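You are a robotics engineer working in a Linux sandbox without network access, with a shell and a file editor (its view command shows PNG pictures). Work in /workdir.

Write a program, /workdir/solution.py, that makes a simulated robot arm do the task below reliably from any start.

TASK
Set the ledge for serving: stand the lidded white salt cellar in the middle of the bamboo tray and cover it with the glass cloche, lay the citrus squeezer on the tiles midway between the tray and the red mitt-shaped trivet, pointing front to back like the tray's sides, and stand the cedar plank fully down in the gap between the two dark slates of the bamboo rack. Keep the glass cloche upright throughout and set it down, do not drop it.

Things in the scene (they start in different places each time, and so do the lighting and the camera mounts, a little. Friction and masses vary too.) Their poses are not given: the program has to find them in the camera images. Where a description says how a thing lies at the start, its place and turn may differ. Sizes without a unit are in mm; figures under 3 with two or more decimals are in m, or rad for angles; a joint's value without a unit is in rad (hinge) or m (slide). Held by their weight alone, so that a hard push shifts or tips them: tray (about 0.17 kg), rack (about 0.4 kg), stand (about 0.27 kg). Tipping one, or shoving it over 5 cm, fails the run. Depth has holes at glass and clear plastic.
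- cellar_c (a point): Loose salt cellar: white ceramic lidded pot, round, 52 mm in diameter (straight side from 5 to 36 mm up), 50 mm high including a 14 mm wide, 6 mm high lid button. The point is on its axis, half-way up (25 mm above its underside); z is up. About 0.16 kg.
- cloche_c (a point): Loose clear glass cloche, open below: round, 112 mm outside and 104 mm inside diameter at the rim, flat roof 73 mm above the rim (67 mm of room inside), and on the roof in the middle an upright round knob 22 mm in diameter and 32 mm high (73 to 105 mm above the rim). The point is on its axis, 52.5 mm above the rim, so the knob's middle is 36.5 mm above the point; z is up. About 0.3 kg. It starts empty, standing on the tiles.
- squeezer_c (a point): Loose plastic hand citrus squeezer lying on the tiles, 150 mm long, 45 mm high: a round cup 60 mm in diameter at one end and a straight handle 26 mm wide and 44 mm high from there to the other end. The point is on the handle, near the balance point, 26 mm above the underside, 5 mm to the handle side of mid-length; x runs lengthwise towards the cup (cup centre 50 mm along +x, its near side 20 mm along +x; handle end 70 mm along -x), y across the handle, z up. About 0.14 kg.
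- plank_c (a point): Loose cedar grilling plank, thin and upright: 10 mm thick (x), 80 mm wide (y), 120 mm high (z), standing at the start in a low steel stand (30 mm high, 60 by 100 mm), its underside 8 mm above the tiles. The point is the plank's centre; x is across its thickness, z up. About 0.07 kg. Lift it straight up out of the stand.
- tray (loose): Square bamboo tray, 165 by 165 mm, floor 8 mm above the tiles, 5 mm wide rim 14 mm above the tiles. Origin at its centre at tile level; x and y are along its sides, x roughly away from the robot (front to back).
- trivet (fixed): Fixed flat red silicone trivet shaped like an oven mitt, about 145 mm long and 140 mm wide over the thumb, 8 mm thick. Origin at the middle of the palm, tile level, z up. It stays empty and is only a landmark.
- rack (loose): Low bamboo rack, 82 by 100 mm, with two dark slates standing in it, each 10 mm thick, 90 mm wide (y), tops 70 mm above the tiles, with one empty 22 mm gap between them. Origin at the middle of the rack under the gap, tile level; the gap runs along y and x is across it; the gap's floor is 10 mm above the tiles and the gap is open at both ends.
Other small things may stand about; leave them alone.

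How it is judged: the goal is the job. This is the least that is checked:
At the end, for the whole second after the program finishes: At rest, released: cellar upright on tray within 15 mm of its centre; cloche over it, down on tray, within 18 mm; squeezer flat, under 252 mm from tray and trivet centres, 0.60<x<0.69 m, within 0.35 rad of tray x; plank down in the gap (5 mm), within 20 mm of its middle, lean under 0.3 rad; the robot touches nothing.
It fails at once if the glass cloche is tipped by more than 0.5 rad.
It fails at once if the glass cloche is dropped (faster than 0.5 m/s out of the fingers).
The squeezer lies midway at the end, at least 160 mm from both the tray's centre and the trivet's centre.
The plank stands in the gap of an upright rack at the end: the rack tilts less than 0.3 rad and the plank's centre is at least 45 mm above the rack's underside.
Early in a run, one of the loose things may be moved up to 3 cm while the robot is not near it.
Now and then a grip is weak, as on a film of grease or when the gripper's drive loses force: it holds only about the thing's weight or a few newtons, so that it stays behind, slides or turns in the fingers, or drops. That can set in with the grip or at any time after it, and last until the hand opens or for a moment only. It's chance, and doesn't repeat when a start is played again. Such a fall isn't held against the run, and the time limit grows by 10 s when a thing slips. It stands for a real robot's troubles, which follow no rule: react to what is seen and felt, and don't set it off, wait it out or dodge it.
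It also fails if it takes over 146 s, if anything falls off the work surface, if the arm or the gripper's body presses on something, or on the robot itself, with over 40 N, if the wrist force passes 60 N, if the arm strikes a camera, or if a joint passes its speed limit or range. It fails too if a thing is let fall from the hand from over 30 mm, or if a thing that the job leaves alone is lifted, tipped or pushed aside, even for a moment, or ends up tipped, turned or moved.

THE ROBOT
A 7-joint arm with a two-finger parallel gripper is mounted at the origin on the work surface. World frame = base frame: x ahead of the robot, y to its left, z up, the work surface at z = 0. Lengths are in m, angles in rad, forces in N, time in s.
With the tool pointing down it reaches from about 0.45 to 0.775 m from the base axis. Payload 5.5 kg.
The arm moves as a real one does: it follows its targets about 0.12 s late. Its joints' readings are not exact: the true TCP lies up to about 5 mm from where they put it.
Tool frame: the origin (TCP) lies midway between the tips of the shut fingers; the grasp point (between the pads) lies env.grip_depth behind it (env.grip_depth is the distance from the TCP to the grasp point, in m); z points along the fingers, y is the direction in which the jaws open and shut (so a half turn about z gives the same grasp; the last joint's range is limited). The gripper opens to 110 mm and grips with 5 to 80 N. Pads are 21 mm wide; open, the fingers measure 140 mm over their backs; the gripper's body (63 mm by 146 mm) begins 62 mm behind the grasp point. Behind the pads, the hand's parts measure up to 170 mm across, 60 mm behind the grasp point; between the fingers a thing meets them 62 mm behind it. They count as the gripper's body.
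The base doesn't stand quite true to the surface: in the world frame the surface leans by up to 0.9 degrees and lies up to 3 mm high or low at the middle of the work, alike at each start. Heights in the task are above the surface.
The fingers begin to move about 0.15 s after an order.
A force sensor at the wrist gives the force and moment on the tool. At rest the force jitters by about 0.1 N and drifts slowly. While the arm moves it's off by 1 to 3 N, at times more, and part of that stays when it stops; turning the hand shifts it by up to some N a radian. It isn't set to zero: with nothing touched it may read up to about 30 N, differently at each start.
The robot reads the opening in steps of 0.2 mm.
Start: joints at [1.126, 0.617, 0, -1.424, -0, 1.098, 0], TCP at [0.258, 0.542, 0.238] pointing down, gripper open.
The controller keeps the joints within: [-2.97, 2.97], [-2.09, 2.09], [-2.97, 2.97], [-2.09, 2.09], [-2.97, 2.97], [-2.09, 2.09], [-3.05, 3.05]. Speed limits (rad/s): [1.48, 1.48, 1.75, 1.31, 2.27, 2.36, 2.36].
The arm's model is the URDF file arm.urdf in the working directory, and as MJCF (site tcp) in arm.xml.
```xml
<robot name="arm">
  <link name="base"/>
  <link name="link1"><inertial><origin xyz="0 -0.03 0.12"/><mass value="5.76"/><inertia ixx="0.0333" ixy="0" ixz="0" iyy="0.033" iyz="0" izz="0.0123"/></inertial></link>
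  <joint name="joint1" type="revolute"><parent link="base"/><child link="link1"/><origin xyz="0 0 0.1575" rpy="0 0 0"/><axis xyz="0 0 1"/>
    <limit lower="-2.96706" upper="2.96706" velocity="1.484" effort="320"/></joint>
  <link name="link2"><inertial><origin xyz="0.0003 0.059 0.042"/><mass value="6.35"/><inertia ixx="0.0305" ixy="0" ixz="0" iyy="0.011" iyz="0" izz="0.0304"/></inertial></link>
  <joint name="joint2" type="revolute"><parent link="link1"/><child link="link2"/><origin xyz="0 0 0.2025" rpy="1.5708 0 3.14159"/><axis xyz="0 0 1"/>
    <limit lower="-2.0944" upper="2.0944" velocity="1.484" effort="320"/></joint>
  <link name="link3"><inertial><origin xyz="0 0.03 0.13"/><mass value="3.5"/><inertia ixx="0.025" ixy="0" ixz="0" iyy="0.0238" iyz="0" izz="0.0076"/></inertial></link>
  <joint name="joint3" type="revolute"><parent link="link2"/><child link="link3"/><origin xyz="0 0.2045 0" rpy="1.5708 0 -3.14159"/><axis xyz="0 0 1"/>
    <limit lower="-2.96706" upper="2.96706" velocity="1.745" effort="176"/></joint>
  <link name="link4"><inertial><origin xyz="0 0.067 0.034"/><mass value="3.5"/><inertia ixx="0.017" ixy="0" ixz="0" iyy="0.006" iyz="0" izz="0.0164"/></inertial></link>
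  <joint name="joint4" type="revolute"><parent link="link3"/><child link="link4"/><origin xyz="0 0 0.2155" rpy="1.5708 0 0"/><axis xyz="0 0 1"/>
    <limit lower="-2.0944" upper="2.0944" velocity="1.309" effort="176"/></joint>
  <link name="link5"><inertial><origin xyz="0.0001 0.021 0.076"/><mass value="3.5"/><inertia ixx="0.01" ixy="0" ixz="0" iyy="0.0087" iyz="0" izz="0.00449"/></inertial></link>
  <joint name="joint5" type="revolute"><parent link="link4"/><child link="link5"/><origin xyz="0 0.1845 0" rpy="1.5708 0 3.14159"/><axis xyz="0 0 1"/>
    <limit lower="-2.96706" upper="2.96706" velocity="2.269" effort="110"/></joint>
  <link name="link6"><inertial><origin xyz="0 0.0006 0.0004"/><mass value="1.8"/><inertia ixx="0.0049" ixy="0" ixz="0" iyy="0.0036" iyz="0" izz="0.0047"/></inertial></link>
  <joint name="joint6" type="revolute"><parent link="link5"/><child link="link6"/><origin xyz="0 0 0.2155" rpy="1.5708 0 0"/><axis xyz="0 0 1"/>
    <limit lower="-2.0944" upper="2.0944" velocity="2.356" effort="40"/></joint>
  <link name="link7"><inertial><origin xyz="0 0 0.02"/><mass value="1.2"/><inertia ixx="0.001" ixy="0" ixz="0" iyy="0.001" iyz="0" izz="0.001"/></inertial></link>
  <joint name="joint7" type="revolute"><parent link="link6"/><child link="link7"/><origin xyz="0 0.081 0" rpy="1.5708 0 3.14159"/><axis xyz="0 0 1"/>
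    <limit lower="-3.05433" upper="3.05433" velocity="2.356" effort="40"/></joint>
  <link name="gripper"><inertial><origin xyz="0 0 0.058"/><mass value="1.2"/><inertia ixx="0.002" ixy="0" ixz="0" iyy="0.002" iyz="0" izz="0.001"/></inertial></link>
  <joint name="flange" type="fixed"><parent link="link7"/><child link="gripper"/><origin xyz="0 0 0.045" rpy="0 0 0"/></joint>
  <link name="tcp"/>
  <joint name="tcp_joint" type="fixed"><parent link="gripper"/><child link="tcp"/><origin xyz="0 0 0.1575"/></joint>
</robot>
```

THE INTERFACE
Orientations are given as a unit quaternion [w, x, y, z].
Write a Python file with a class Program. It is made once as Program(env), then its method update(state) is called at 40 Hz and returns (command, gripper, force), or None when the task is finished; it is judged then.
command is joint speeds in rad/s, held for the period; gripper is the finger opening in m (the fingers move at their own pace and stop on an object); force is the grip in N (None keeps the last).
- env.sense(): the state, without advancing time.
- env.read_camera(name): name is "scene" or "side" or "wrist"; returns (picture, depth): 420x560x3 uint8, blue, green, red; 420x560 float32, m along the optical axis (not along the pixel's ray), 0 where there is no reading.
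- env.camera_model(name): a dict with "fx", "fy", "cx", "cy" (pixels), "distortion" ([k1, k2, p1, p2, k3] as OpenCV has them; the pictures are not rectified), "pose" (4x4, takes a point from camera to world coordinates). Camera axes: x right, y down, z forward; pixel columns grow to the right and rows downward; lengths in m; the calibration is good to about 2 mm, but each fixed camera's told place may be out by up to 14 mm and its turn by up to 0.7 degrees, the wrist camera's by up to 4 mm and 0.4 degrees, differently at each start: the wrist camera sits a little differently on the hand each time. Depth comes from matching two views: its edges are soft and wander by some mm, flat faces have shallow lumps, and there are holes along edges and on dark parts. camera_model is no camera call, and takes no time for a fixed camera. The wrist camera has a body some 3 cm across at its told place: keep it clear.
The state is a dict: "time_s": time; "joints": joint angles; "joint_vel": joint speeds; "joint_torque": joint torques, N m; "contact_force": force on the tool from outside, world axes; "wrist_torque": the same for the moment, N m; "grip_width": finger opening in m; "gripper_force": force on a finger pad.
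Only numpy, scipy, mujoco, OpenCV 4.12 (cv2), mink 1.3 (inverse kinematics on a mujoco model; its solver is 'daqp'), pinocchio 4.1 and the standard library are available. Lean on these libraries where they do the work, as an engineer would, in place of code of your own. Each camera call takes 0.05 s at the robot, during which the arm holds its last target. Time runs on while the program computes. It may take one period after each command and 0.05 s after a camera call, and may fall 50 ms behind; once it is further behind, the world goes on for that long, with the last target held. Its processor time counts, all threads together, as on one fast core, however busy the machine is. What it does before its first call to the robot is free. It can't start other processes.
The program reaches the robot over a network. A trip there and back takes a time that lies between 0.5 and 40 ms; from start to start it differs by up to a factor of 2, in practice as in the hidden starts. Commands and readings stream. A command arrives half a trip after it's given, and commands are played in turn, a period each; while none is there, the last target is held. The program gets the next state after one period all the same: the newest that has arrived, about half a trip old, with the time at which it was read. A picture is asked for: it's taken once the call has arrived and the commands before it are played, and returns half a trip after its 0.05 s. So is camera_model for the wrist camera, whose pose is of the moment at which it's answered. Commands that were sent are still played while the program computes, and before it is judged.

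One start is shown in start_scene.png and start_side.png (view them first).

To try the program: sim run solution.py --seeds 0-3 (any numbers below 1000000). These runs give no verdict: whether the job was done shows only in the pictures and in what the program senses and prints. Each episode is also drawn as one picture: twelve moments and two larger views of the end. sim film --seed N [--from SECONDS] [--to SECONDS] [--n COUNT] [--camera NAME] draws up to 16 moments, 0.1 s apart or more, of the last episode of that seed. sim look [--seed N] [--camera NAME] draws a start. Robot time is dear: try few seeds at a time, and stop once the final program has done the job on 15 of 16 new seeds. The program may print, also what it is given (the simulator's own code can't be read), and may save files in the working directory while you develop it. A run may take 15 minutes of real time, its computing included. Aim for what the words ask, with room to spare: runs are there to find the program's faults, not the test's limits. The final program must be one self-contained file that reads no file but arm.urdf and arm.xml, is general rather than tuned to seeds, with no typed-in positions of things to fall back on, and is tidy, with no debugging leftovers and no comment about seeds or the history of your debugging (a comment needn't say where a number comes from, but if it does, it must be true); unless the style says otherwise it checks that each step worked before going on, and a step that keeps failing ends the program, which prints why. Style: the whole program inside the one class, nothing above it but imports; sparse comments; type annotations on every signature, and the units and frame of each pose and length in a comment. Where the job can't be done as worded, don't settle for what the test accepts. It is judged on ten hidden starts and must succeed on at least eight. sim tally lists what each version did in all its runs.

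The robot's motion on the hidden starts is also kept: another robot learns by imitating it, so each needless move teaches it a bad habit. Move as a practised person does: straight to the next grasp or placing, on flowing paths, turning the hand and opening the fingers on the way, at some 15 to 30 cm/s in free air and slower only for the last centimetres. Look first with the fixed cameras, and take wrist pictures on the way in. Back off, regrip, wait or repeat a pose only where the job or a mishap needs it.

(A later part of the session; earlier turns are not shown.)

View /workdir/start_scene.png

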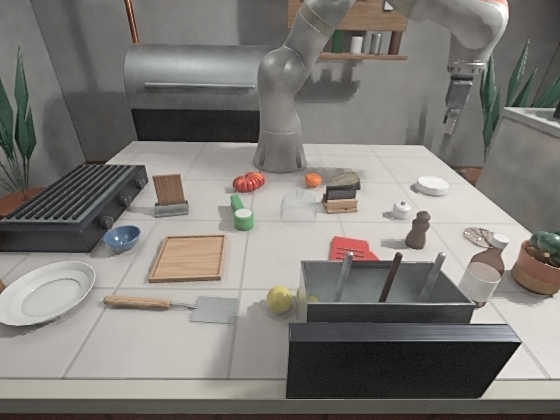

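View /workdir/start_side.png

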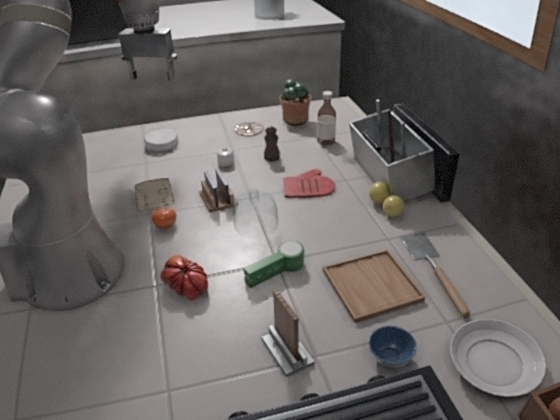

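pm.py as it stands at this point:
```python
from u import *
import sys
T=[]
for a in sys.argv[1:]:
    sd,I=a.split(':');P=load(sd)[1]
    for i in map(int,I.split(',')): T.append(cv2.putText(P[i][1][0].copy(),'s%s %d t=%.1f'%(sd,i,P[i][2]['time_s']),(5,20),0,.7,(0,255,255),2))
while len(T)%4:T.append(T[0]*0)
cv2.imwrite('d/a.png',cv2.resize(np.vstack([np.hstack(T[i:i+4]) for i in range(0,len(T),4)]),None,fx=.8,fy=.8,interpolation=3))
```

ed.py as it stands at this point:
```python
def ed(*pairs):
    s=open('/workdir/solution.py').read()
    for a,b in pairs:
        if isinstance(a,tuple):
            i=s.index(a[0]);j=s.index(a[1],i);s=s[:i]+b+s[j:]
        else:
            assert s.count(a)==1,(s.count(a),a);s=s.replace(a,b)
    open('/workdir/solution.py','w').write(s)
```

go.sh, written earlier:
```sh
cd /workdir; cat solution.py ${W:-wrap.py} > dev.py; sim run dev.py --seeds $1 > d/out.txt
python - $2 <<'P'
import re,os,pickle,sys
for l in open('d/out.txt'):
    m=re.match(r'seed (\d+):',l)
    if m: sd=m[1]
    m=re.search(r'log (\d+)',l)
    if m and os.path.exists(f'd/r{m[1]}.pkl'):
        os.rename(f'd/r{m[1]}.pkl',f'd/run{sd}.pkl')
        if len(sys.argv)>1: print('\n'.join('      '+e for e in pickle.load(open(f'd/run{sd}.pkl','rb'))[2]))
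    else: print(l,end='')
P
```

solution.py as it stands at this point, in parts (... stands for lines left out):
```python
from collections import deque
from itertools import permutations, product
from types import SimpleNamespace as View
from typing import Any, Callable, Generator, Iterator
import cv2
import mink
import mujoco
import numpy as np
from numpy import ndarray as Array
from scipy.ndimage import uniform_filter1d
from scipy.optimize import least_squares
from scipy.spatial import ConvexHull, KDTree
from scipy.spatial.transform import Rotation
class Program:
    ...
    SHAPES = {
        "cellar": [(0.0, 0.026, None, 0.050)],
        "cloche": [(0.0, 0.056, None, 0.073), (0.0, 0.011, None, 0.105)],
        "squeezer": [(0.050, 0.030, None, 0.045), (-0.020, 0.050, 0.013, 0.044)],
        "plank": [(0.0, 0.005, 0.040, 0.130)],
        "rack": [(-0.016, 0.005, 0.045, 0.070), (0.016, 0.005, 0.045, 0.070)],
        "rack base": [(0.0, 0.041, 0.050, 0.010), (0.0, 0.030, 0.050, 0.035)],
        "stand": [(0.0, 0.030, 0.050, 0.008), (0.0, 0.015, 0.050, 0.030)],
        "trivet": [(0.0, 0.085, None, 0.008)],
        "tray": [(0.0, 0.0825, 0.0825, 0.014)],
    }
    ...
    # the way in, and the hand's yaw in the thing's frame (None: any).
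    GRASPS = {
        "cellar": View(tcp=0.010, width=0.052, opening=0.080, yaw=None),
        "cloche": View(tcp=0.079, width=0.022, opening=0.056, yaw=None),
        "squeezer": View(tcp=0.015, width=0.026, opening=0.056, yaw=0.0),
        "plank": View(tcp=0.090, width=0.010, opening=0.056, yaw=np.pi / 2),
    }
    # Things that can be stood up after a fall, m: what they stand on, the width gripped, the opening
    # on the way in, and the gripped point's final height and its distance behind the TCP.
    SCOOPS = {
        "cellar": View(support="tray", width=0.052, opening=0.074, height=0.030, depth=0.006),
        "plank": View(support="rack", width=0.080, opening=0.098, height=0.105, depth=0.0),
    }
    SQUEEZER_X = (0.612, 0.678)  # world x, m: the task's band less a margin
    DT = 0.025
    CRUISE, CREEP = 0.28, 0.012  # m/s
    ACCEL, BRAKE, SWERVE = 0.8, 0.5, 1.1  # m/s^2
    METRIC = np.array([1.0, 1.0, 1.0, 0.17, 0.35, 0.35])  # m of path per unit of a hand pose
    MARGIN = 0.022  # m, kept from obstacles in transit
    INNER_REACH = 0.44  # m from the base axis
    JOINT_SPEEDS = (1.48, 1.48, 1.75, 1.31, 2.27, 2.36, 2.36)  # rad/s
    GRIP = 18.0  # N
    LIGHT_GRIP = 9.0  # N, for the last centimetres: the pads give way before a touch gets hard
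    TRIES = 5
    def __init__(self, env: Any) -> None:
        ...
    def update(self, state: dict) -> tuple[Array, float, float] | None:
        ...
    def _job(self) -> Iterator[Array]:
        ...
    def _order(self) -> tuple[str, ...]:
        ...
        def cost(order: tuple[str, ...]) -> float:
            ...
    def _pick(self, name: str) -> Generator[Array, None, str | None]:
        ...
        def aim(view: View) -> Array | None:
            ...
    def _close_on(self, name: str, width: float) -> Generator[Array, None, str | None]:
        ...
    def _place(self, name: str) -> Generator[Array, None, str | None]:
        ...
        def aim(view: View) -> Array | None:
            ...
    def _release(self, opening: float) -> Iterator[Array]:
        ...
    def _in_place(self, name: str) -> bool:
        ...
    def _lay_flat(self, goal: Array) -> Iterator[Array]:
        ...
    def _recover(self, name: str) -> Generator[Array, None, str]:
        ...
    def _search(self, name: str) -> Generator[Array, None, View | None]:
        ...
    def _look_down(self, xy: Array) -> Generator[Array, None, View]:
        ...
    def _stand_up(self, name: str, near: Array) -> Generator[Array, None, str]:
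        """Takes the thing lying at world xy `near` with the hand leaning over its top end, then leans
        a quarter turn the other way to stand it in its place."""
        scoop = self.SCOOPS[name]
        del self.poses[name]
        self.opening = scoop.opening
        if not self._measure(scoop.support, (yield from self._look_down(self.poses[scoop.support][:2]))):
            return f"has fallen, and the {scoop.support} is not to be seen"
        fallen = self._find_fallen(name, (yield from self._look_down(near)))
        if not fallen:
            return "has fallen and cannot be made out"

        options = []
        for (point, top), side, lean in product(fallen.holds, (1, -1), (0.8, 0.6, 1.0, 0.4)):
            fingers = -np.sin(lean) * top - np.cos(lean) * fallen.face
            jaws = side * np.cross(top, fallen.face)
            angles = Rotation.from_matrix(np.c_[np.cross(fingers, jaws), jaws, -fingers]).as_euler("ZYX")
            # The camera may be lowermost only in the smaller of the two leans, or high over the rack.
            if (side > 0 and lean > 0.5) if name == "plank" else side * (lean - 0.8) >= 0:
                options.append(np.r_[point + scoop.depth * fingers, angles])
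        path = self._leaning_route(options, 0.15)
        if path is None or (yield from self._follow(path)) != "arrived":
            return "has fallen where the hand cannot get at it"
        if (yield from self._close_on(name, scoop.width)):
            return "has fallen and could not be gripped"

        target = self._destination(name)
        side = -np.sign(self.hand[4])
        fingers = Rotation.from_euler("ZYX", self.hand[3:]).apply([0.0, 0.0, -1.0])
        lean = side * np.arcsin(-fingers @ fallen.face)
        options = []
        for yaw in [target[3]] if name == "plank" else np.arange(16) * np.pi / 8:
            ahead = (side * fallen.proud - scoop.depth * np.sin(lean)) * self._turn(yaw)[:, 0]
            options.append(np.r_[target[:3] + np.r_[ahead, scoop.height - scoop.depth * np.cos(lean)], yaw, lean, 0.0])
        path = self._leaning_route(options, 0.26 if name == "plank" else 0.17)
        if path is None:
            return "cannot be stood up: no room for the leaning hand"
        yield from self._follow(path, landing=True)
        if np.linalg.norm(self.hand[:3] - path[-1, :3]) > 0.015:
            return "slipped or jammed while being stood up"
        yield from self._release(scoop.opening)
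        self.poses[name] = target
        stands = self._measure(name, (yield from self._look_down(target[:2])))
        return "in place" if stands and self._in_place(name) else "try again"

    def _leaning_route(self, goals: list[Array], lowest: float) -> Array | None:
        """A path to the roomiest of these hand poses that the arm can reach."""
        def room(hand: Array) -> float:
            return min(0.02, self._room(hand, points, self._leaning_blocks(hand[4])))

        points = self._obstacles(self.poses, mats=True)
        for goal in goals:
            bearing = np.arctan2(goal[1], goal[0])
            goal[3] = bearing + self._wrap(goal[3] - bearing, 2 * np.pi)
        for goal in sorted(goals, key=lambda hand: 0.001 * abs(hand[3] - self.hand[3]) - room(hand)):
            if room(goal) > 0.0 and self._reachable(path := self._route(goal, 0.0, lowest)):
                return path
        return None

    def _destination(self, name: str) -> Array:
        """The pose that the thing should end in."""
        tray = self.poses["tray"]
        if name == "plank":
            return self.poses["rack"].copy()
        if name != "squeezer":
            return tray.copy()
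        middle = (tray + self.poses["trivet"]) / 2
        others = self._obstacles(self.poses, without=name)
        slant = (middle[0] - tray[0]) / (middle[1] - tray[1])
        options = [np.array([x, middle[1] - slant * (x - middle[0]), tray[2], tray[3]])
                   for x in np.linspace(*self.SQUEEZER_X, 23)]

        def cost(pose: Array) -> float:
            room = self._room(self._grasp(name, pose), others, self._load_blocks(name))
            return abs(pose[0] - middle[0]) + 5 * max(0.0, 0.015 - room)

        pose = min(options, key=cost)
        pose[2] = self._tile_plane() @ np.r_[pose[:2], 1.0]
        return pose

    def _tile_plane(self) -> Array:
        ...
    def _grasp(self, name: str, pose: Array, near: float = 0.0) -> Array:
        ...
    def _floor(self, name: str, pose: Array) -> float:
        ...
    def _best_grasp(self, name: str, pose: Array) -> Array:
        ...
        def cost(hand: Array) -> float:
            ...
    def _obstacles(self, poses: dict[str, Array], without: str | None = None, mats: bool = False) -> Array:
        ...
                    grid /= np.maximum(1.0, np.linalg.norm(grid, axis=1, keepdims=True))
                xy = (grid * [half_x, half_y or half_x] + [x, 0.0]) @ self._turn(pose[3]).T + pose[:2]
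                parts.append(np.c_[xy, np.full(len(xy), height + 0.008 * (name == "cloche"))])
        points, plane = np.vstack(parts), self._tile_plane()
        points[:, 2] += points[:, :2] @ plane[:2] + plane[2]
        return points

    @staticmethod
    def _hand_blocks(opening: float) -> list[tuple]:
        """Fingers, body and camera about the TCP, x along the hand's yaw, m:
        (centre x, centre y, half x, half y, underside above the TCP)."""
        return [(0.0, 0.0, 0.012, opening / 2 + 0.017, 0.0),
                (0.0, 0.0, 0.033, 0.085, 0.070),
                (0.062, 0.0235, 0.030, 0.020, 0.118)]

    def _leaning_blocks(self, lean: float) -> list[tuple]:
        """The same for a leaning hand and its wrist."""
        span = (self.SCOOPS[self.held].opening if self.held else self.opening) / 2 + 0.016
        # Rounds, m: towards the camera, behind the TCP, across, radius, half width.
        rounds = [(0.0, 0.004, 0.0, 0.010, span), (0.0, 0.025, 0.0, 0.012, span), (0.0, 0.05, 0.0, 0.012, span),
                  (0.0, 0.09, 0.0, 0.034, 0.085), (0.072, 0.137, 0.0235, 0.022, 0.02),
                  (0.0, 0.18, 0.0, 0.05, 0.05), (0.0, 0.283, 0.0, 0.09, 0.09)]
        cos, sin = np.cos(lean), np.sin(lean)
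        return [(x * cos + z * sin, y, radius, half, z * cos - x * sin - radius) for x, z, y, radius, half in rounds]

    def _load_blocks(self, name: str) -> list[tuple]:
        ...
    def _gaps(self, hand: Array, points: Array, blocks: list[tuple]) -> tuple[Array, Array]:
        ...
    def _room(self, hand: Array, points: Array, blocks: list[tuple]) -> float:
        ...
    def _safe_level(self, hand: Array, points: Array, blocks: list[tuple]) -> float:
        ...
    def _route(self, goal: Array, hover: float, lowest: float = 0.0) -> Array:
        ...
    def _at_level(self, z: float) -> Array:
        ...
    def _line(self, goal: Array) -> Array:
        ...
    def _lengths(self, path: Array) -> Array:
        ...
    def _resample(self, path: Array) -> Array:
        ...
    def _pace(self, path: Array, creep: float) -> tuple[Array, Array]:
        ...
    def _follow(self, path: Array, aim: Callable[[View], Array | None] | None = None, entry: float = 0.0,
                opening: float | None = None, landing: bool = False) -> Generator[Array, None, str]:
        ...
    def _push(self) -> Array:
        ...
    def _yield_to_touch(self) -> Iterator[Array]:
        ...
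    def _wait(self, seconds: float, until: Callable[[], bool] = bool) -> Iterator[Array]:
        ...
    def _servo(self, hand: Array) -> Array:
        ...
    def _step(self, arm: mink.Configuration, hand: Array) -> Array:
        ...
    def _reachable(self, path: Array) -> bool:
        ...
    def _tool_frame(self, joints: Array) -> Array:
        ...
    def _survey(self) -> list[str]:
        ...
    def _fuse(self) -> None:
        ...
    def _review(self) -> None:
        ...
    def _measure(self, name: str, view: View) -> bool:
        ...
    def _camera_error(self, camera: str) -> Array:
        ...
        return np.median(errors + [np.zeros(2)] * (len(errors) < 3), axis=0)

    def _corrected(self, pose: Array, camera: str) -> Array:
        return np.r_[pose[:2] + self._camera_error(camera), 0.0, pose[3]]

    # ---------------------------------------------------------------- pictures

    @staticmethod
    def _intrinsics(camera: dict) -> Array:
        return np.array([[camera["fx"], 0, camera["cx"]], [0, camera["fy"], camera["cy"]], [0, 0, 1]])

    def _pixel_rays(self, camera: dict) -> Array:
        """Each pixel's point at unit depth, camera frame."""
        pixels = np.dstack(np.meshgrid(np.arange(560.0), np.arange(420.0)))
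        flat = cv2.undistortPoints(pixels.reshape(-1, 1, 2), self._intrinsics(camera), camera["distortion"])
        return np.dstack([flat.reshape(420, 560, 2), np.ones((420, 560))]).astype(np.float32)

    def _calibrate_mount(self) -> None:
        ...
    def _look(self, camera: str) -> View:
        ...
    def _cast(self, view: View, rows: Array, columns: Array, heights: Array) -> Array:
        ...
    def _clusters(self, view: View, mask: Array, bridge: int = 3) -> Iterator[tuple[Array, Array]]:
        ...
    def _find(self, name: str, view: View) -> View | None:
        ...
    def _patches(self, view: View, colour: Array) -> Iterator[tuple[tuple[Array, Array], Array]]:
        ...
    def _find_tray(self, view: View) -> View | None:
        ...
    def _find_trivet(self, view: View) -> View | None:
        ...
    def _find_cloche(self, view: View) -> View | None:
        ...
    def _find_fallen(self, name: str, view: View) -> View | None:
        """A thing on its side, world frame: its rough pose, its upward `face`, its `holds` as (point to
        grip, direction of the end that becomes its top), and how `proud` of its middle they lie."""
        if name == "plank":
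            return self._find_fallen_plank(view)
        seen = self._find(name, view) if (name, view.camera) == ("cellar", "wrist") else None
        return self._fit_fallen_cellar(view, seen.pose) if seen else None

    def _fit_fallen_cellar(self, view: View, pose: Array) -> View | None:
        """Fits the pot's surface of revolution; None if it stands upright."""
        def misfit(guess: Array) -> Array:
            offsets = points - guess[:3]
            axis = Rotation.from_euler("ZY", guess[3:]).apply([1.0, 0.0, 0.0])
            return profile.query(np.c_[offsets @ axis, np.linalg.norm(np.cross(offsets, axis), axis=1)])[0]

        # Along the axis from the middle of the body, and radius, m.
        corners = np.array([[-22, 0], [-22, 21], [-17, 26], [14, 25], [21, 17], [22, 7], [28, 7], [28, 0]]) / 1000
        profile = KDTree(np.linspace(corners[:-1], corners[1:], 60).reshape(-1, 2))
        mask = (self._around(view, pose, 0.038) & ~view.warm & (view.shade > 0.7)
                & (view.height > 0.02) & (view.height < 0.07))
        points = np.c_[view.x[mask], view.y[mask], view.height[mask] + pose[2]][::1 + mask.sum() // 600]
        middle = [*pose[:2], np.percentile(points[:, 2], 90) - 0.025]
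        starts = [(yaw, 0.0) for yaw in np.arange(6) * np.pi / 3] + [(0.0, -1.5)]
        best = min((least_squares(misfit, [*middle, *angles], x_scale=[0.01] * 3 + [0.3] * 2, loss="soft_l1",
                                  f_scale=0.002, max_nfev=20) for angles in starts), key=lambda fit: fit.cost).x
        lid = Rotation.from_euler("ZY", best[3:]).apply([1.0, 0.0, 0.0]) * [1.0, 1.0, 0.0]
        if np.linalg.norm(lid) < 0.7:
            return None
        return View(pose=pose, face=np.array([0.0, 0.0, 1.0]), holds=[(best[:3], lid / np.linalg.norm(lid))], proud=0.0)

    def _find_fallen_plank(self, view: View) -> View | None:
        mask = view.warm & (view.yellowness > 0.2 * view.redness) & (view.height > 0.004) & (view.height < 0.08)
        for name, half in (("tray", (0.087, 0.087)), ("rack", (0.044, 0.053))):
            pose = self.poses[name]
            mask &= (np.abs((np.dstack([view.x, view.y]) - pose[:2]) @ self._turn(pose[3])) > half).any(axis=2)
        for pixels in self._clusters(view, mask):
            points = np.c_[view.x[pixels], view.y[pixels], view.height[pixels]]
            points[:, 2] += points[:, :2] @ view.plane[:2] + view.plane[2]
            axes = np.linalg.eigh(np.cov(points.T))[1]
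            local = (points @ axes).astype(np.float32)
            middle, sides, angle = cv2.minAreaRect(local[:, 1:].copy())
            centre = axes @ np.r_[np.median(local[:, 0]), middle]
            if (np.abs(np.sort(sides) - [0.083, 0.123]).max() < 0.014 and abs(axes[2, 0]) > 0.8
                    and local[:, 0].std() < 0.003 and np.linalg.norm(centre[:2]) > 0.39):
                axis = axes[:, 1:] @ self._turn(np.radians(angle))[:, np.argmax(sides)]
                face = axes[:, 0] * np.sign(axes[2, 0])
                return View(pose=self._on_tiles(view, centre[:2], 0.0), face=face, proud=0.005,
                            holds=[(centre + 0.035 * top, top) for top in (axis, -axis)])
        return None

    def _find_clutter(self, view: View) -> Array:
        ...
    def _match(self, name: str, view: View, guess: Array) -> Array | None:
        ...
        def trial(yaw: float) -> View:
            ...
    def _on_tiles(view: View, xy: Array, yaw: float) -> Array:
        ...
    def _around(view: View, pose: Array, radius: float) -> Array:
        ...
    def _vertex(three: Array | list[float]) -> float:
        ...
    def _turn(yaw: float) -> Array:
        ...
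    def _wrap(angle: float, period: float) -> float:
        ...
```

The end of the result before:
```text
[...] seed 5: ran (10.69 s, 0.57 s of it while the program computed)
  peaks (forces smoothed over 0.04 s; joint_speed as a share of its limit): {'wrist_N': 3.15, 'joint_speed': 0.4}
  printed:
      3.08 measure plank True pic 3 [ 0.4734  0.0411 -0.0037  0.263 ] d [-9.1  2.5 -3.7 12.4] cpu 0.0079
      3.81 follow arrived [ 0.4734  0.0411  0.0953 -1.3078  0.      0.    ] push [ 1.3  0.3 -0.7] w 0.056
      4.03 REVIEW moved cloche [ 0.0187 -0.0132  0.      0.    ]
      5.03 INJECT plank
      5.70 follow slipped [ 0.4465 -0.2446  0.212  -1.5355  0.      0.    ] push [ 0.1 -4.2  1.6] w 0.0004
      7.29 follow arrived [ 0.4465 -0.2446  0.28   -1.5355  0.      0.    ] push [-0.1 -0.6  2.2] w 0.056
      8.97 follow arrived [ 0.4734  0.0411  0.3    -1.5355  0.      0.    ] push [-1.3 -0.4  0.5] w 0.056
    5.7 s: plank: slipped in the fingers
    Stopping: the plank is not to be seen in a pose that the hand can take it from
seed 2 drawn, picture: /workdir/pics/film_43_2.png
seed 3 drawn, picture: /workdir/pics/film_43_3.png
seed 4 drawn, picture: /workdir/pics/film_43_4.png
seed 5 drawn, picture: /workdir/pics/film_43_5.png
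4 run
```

```bash
cd /workdir; python pm.py 2:8,11,28,26 3:11,15,-2,-4 4:15,11 5:-2,-3,-4,-6,-9,-7
```

View /workdir/d/a.png

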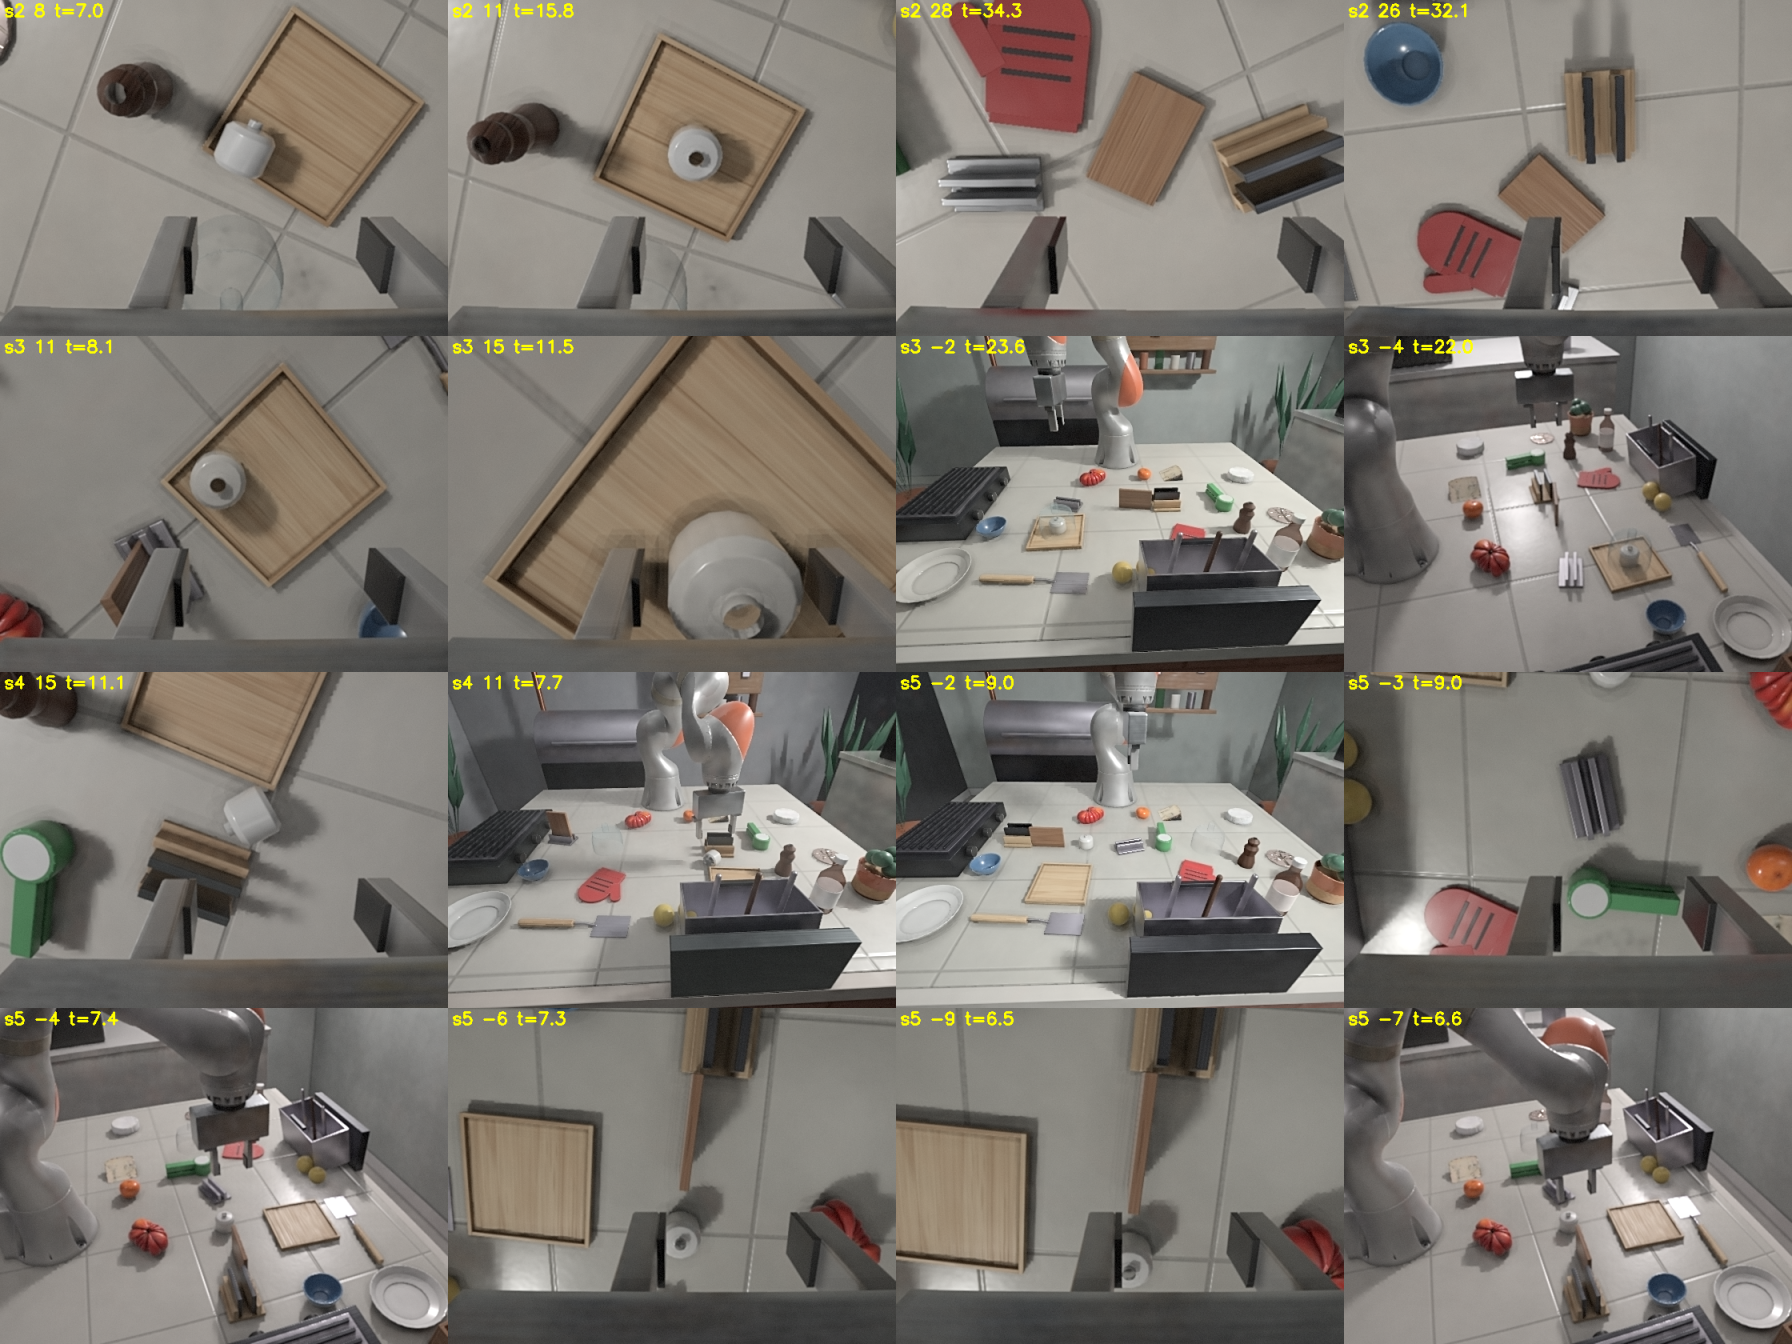

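```bash
cd /workdir; python - <<'E'
from ed import ed
ed((('    # Things that can be stood up','    SQUEEZER_X'),'''    # Ways to lie from which a thing can be stood up, m: the width gripped, the opening on the way
    # in, the gripped point's distance behind the TCP, its height over the thing's middle as it lies
    # (proud) and over the tiles at the end, and the hand's final yaws in the support's frame.
    SCOOPS = {
        "cellar on its side": View(width=0.052, opening=0.074, depth=0.006, proud=0.0, height=0.030,
                                   yaws=np.arange(16) * np.pi / 8),
        "plank on its face": View(width=0.080, opening=0.098, depth=0.0, proud=0.005, height=0.105,
                                  yaws=np.zeros(1)),
        "plank on its edge": View(width=0.010, opening=0.044, depth=0.006, proud=0.022, height=0.095,
                                  yaws=np.array([-0.5, 0.5]) * np.pi),
    }
'''),
(('        scoop = self.SCOOPS[name]','        if path is None:\n            return "cannot'),'''        support = "rack" if name == "plank" else "tray"
        del self.poses[name]
        self.opening = 0.1
        if not self._measure(support, (yield from self._look_down(self.poses[support][:2]))):
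            return f"has fallen, and the {support} is not to be seen"
        for _ in range(3):
            fallen = self._find_fallen(name, (yield from self._look_down(near)))
            if not fallen:
                return "has fallen and cannot be made out"
            scoop = fallen.scoop
            self.opening = scoop.opening
            path = self._leaning_route(self._scoop_poses(name, fallen), scoop.opening, 0.17)
            leaning = path is not None
            if not leaning:
                top = fallen.holds[0][1]
                plain = [np.r_[point - [0.0, 0.0, 0.007], np.arctan2(top[1], top[0]) + flip, 0.0, 0.0]
                         for (point, _), flip in product(fallen.holds, (0.0, np.pi))]
                path = self._leaning_route(plain, scoop.opening, 0.0)
            if path is None or (yield from self._follow(path)) != "arrived":
                return "has fallen where the hand cannot get at it"
            if not (yield from self._close_on(name, scoop.width)):
                if leaning:
                    break
                yield from self._follow(self._route(self._open_spot(), 0.0, lowest=0.17), landing=True)
                near = self.hand[:2]
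            yield from self._release(scoop.opening)
        else:
            return "has fallen and could not be taken up"

        target = self._destination(name)
        side = -np.sign(self.hand[4])
        fingers = Rotation.from_euler("ZYX", self.hand[3:]).apply([0.0, 0.0, -1.0])
        lean = side * np.arcsin(-fingers @ fallen.face)
        goals = []
        for yaw in target[3] + scoop.yaws:
            ahead = (side * scoop.proud - scoop.depth * np.sin(lean)) * self._turn(yaw)[:, 0]
            goals.append(np.r_[target[:3] + np.r_[ahead, scoop.height - scoop.depth * np.cos(lean)], yaw, lean, 0.0])
        path = self._leaning_route(goals, scoop.opening, 0.26 if name == "plank" else 0.17)
'''),
('''    def _leaning_route(self, goals: list[Array], lowest''','''    @staticmethod
    def _scoop_poses(name: str, fallen: View) -> list[Array]:
        """Hand poses for taking a lying thing, the camera uppermost (side 1) or lowermost (side -1);
        next to the tiles it is lowermost only in the smaller of the two leans."""
        leans = [(1, 0.8), (1, 1.0)] + ([(1, 0.6)] if name == "plank" else [(-1, 0.8), (-1, 0.6), (-1, 0.4)])
        hands = []
        for (point, top), (side, lean) in product(fallen.holds, leans):
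            fingers = -np.sin(lean) * top - np.cos(lean) * fallen.face
            jaws = side * np.cross(top, fallen.face)
            angles = Rotation.from_matrix(np.c_[np.cross(fingers, jaws), jaws, -fingers]).as_euler("ZYX")
            hands.append(np.r_[point + fallen.scoop.depth * fingers, angles])
        return hands

    def _open_spot(self) -> Array:
        """A hand pose that lays the thing just gripped on bare tiles, with room to lean over it."""
        def merit(hand: Array) -> float:
            around = self._room(hand, points, [(0.0, 0.0, 0.10, 0.07, -1.0)])
            beyond = max(self._room(hand, points, self._leaning_blocks(lean, 0.1)) for lean in (-0.8, 0.8))
            return min(around, beyond, 0.03) - 0.02 * np.linalg.norm((hand - self.hand) * self.METRIC)

        points, slope = self._obstacles(self.poses, mats=True), self._tile_plane()[:2]
        hands = []
        for radius, bearing, turn in product((0.48, 0.53, 0.58, 0.63), np.linspace(-1.0, 1.0, 21), (-1.6, 1.6)):
            xy = radius * self._turn(bearing)[:, 0]
            hands.append(np.r_[xy, self.hand[2] + slope @ (xy - self.hand[:2]), bearing + turn, 0.0, 0.0])
        return max(hands, key=merit)

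    def _leaning_route(self, goals: list[Array], opening: float, lowest'''),
('self._leaning_blocks(hand[4])','self._leaning_blocks(hand[4], opening)'),
(('    def _leaning_blocks(self','        # Rounds, m'),'''    @staticmethod
    def _leaning_blocks(lean: float, opening: float) -> list[tuple]:
        """The same for a leaning hand and its wrist."""
        span = opening / 2 + 0.015
'''),
('''its upward `face`, its `holds` as (point to
        grip, direction of the end that becomes its top), and how `proud` of its middle they lie."""''','''its `scoop`, its upward `face`, and its
        `holds` as (point to grip, direction of the end that becomes its top)."""'''),
('''        return View(pose=pose, face=np.array([0.0, 0.0, 1.0]), holds=[(best[:3], lid / np.linalg.norm(lid))], proud=0.0)
''','''        return View(pose=pose, scoop=self.SCOOPS["cellar on its side"], face=np.eye(3)[2],
                    holds=[(best[:3], lid / np.linalg.norm(lid))])
'''),
('''    def _find_fallen_plank(self, view: View) -> View | None:
''','''    def _find_plank_on_edge(self, view: View) -> View | None:
        if view.camera != "wrist":
            return None
        for pixels in self._clusters(view, view.warm & (view.height > 0.07) & (view.height < 0.14)):
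            middle, sides, angle = cv2.minAreaRect(np.c_[view.x[pixels], view.y[pixels]])
            if abs(max(sides) - 0.12) < 0.01 and min(sides) < 0.022 and np.median(view.height[pixels]) < 0.09:
                pose = self._on_tiles(view, np.array(middle), 0.0)
                centre = pose[:3] + [0.0, 0.0, np.median(view.height[pixels]) - 0.018]
                axis = np.r_[self._turn(np.radians(angle))[:, np.argmax(sides)], 0.0]
                return View(pose=pose, scoop=self.SCOOPS["plank on its edge"], face=np.eye(3)[2],
                            holds=[(centre + 0.025 * top, top) for top in (axis, -axis)])
        return None

    def _find_plank_on_face(self, view: View) -> View | None:
'''),
('''        if view.camera != "wrist":
            return None
        for pixels in self._clusters(view, view.warm & (view.height > 0.07)''','''        cut, slack = (0.07, 0.01) if view.camera == "wrist" else (0.055, 0.025)  # m
        for pixels in self._clusters(view, view.warm & (view.height > cut)'''),
('< 0.01 and min(sides) < 0.022 and np.median(view.height[pixels]) < 0.09:','< slack and min(sides) < 2.2 * slack and view.height[pixels].max() < 0.1:'),
('return self._find_fallen_plank(view)','return self._find_plank_on_face(view) or self._find_plank_on_edge(view)'),
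('0.0), face=face, proud=0.005,\n                            holds','0.0), scoop=self.SCOOPS["plank on its face"],\n                            face=face, holds'),
)
E
W=inj.py bash go.sh 2-5 v | grep -v -E "errors|measure (clo|squ)|printed"
```

```text
seed 2: ran (40.63 s, 1.38 s of it while the program computed)
  peaks (forces smoothed over 0.04 s; joint_speed as a share of its limit): {'wrist_N': 16.91, 'joint_speed': 0.85}
      1.45 measure cellar True pic 3 [ 0.4221  0.3644 -0.0065  0.    ] d [  2.4 -13.5  -6.5   0. ] cpu 0.004
      2.23 follow arrived [0.4221 0.3644 0.0035 0.926  0.     0.    ] push [ 0.4  0.8 -0.6] w 0.0799
      2.42 REVIEW moved cloche [0.0094 0.0272 0.     0.    ]
      3.27 INJECT cellar
      3.82 measure tray True pic 6 [ 0.6024  0.2123 -0.0057 -0.1246] d [-5.1  4.1 -5.7 -9.5] cpu 0.0153
      3.94 follow slipped [0.5971 0.217  0.1125 0.926  0.     0.    ] push [1.9 0.6 0.2] w 0.0029
      6.19 follow arrived [0.6024 0.2123 0.21   0.3388 0.     0.    ] push [-0.1  0.6 -0.2] w 0.1
      6.26 measure tray True pic 8 [ 0.6003  0.2134 -0.0056 -0.1254] d [-2.1  1.1  0.1 -0.8] cpu 0.0135
      6.93 follow arrived [0.6623 0.2482 0.21   0.3586 0.     0.    ] push [0.7 0.9 1.6] w 0.1
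      10.16 follow arrived [0.6649 0.246  0.0234 3.0016 0.8    0.    ] push [-0.3  0.9  0.5] w 0.074
      14.03 follow touched something [ 0.5916  0.2129  0.026   3.0162 -0.7708  0.    ] push [ 4.1  1.8 18.5] w 0.0512
      17.23 follow arrived [ 0.6003  0.2134  0.21    0.3415 -0.      0.    ] push [ 0.1  0.8 -0.6] w 0.074
      17.30 measure cellar True pic 12 [ 0.5909  0.2117 -0.0055 -0.1254] d [-9.4 -1.6  0.2  0. ] cpu 0.004
      17.39 measure cellar True pic 13 [ 0.5912  0.2116 -0.0055 -0.1254] d [ 0.3 -0.1 -0.   0. ] cpu 0.0029
      18.52 follow arrived [0.5912 0.2116 0.0125 0.3415 0.     0.    ] push [-0.4  1.2 -1.3] w 0.0799
      19.51 measure tray True pic 16 [ 0.6022  0.2139 -0.0053 -0.1324] d [ 1.8  0.6  0.3 -7.1] cpu 0.016
      20.63 follow touched something [0.6021 0.2139 0.0123 0.3415 0.     0.    ] push [-4.7 -0.9 20.1] w 0.0517
      20.95 measure cellar True pic 17 [ 0.6041  0.2151 -0.0055 -0.1324] d [ 1.9  1.2 -0.2  0. ] cpu 0.004
      22.84 follow arrived [0.4196 0.219  0.0751 0.3415 0.     0.    ] push [-0.1  0.7 -0.7] w 0.056
      25.14 follow touched something [0.602  0.2139 0.0817 0.3415 0.     0.    ] push [-3.  -0.9 21.2] w 0.0217
      28.35 follow arrived [ 0.3892 -0.2128  0.0147 -0.2838  0.      0.    ] push [0.5 0.  0.8] w 0.056
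      31.23 follow touched something [ 0.6119  0.0222  0.0142 -0.1324  0.      0.    ] push [-3.2  1.4 19.3] w 0.026
      33.33 measure plank True pic 26 [ 0.4878 -0.0588 -0.002  -0.4299] d [-0.4  6.6 -2.  88.9] cpu 0.004
      34.08 follow arrived [ 0.4878 -0.0588  0.097  -2.0007  0.      0.    ] push [1.8 0.1 0.7] w 0.056
      35.29 INJECT plank
      35.94 follow slipped [ 0.3988 -0.3156  0.2242 -1.8793  0.      0.    ] push [-1.1 -3.5  0.4] w 0.0004
      37.21 measure plank False pic 30 [ 0.4351 -0.2237  0.     -0.3539] d [0. 0. 0. 0.] cpu 0.008
      37.36 follow not seen [ 0.431  -0.2339  0.1924 -1.9196  0.      0.    ] push [ 0.8  4.  -0.2] w 0.056
      37.80 measure plank False pic 32 [ 0.4381 -0.2145  0.     -0.357 ] d [0. 0. 0. 0.] cpu 0.004
      37.80 follow not seen [ 0.4311 -0.2335  0.1921 -1.9198  0.      0.    ] push [-0.5 -2.   0.6] w 0.0752
      38.24 measure plank False pic 34 [ 0.4381 -0.2141  0.     -0.3536] d [0. 0. 0. 0.] cpu 0.008
      38.24 follow not seen [ 0.4313 -0.2332  0.1918 -1.9198  0.      0.    ] push [-0.1 -0.1 -0.1] w 0.0951
      38.66 measure plank False pic 36 [ 0.4381 -0.2137  0.     -0.3416] d [0. 0. 0. 0.] cpu 0.004
      38.66 follow not seen [ 0.4314 -0.2328  0.1915 -1.9197  0.      0.    ] push [-0.   0.3  0.1] w 0.1093
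    3.9 s: cellar: slipped in the fingers
    35.9 s: plank: slipped in the fingers
    37.4 s: plank: not seen on the way in
    37.8 s: plank: not seen on the way in
    38.2 s: plank: not seen on the way in
    38.7 s: plank: not seen on the way in
    Stopping: the plank failed 5 times
seed 3: ran (40.28 s, 1.35 s of it while the program computed)
  peaks (forces smoothed over 0.04 s; joint_speed as a share of its limit): {'wrist_N': 14.21, 'joint_speed': 0.85}
      2.79 measure cellar True pic 3 [ 0.4687 -0.0367 -0.003   0.    ] d [-0.3 -3.6 -3.   0. ] cpu 0.0027
      3.54 follow arrived [ 0.4687 -0.0367  0.007   0.926   0.      0.    ] push [-0.6  1.6  0.4] w 0.0799
      4.58 INJECT cellar
      5.05 measure tray True pic 6 [ 0.5976 -0.2118 -0.0021  0.0211] d [-9.   3.4 -2.1 -1.4] cpu 0.0159
      5.20 follow slipped [ 0.599  -0.2062  0.1107  0.926   0.      0.    ] push [ 0.7 -2.3  1.3] w 0.0084
      7.24 follow arrived [ 0.599  -0.2062  0.28    0.926   0.      0.    ] push [-0.   0.2  0.1] w 0.0799
      8.80 follow arrived [ 0.5976 -0.2118  0.21   -0.3406  0.      0.    ] push [-0.9  0.5 -0.3] w 0.1
      8.86 measure tray True pic 11 [ 0.5965 -0.21   -0.0014  0.0239] d [-1.   1.8  0.7  2.8] cpu 0.012
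      9.21 follow arrived [ 0.578  -0.2113  0.21   -0.3504  0.      0.    ] push [-1.9  0.2  0.7] w 0.1
      11.58 follow arrived [ 0.5775 -0.2062  0.0282 -1.2267  0.8     0.    ] push [-0.4  0.   0.2] w 0.074
      15.74 follow touched something [ 0.5982 -0.2138  0.0234 -1.1542 -0.7708  0.    ] push [-0.9  2.1 11.9] w 0.0512
      18.14 follow arrived [ 0.5965 -0.21    0.21   -0.3385 -0.      0.    ] push [ 0.8 -1.3 -0.2] w 0.074
      18.21 measure cellar True pic 15 [ 0.5954 -0.2037 -0.0015  0.0239] d [-1.1  6.4 -0.1  0. ] cpu 0.0
      20.02 follow arrived [ 0.3626 -0.3426  0.0799 -0.3385  0.      0.    ] push [-1.   0.8 -0.6] w 0.056
      22.86 follow touched something [ 0.5965 -0.21    0.0852 -0.3385  0.      0.    ] push [-1.7  1.5 14. ] w 0.0217
      24.63 measure plank True pic 20 [ 0.4435 -0.1966 -0.0005 -0.3092] d [  1.3   3.7  -0.5 112.2] cpu 0.0078
      25.36 follow arrived [ 0.4435 -0.1966  0.0985  1.2616  0.      0.    ] push [ 0.3 -1.4 -0.1] w 0.056
      26.57 INJECT plank
      27.22 follow slipped [0.4573 0.0827 0.217  1.4863 0.     0.    ] push [-0.6  3.3  0.1] w 0.0004
      28.55 measure plank True pic 24 [ 0.4525 -0.0376 -0.0025 -0.1578] d [  0.5 -12.2  -2.5  93.9] cpu 0.004
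      29.27 follow arrived [ 0.4525 -0.0376  0.0965  1.413   0.      0.    ] push [0.3 0.3 0.7] w 0.056
      30.84 measure rack True pic 27 [ 0.4557  0.1692 -0.0044 -0.0505] d [ -6.3  -7.5  -4.4 -41.6] cpu 0.0079
      31.74 follow touched something [0.4557 0.1693 0.1031 1.5203 0.     0.    ] push [-1.  -0.2 17.1] w 0.01
      32.10 measure plank True pic 28 [ 0.4579  0.1664 -0.0044 -0.0596] d [ 2.2 -2.8 -0.  -9.1] cpu 0.004
      34.42 follow arrived [0.4341 0.3801 0.0079 0.1142 0.     0.    ] push [-1.1  0.9 -0.8] w 0.056
      37.72 follow touched something [ 0.6269 -0.008   0.0107  0.0239  0.      0.    ] push [-3.3 -0.  17.1] w 0.026
      38.66 follow arrived [ 0.6269 -0.008   0.0732  0.0239  0.      0.    ] push [ 1.  -1.2  1.8] w 0.056
    5.2 s: cellar: slipped in the fingers
    27.2 s: plank: slipped in the fingers
    The ledge is set
seed 4: ran (13.44 s, 1.19 s of it while the program computed)
  peaks (forces smoothed over 0.04 s; joint_speed as a share of its limit): {'wrist_N': 4.06, 'joint_speed': 0.77}
      2.75 measure cellar True pic 3 [ 0.4578 -0.024  -0.0027  0.    ] d [ 1.1  1.7 -2.7  0. ] cpu 0.0039
      3.52 follow arrived [ 0.4578 -0.024   0.0073  0.926   0.      0.    ] push [-1.3  0.1 -0.5] w 0.0799
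      4.58 INJECT cellar
      5.26 follow slipped [0.6372 0.1713 0.1178 0.7618 0.     0.    ] push [3.7 0.9 0.7] w 0.0029
      7.28 follow arrived [0.6372 0.1713 0.28   0.7618 0.     0.    ] push [-0.3 -0.4 -0. ] w 0.0799
      8.40 measure cellar False pic 12 [0.5553 0.1594 0.     0.    ] d [0. 0. 0. 0.] cpu 0.2274
      8.79 follow not seen [0.5613 0.1603 0.1266 0.0206 0.     0.    ] push [-0.3  1.3  0.2] w 0.0799
      10.64 follow arrived [0.6763 0.2138 0.21   0.3062 0.     0.    ] push [-0.1 -0.8  0.8] w 0.1
      10.70 measure tray True pic 14 [ 0.6802  0.2142 -0.0068 -0.1099] d [ 3.9  0.4 -6.8  2.3] cpu 0.016
      11.60 follow arrived [0.5643 0.1601 0.21   0.2764 0.     0.    ] push [ 0.3 -0.2 -0.4] w 0.1
    5.3 s: cellar: slipped in the fingers
    8.8 s: cellar: not seen on the way in
    Stopping: the cellar has fallen where the hand cannot get at it
seed 5: stopped at 25.40 s: the force at the wrist passed 60 N (25.4 s, 0.72 s of it while the program computed)
  peaks (forces smoothed over 0.04 s; joint_speed as a share of its limit): {'wrist_N': 76.24, 'joint_speed': 0.85}
    log 721581113
    5.7 s: plank: slipped in the fingers
    20.8 s: cellar: slipped in the fingers
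    23.8 s: cellar: not seen on the way in
seed 2 drawn, picture: /workdir/pics/film_47_2.png
seed 3 drawn, picture: /workdir/pics/film_47_3.png
seed 4 drawn, picture: /workdir/pics/film_47_4.png
seed 5 drawn, picture: /workdir/pics/film_47_5.png
4 run
```

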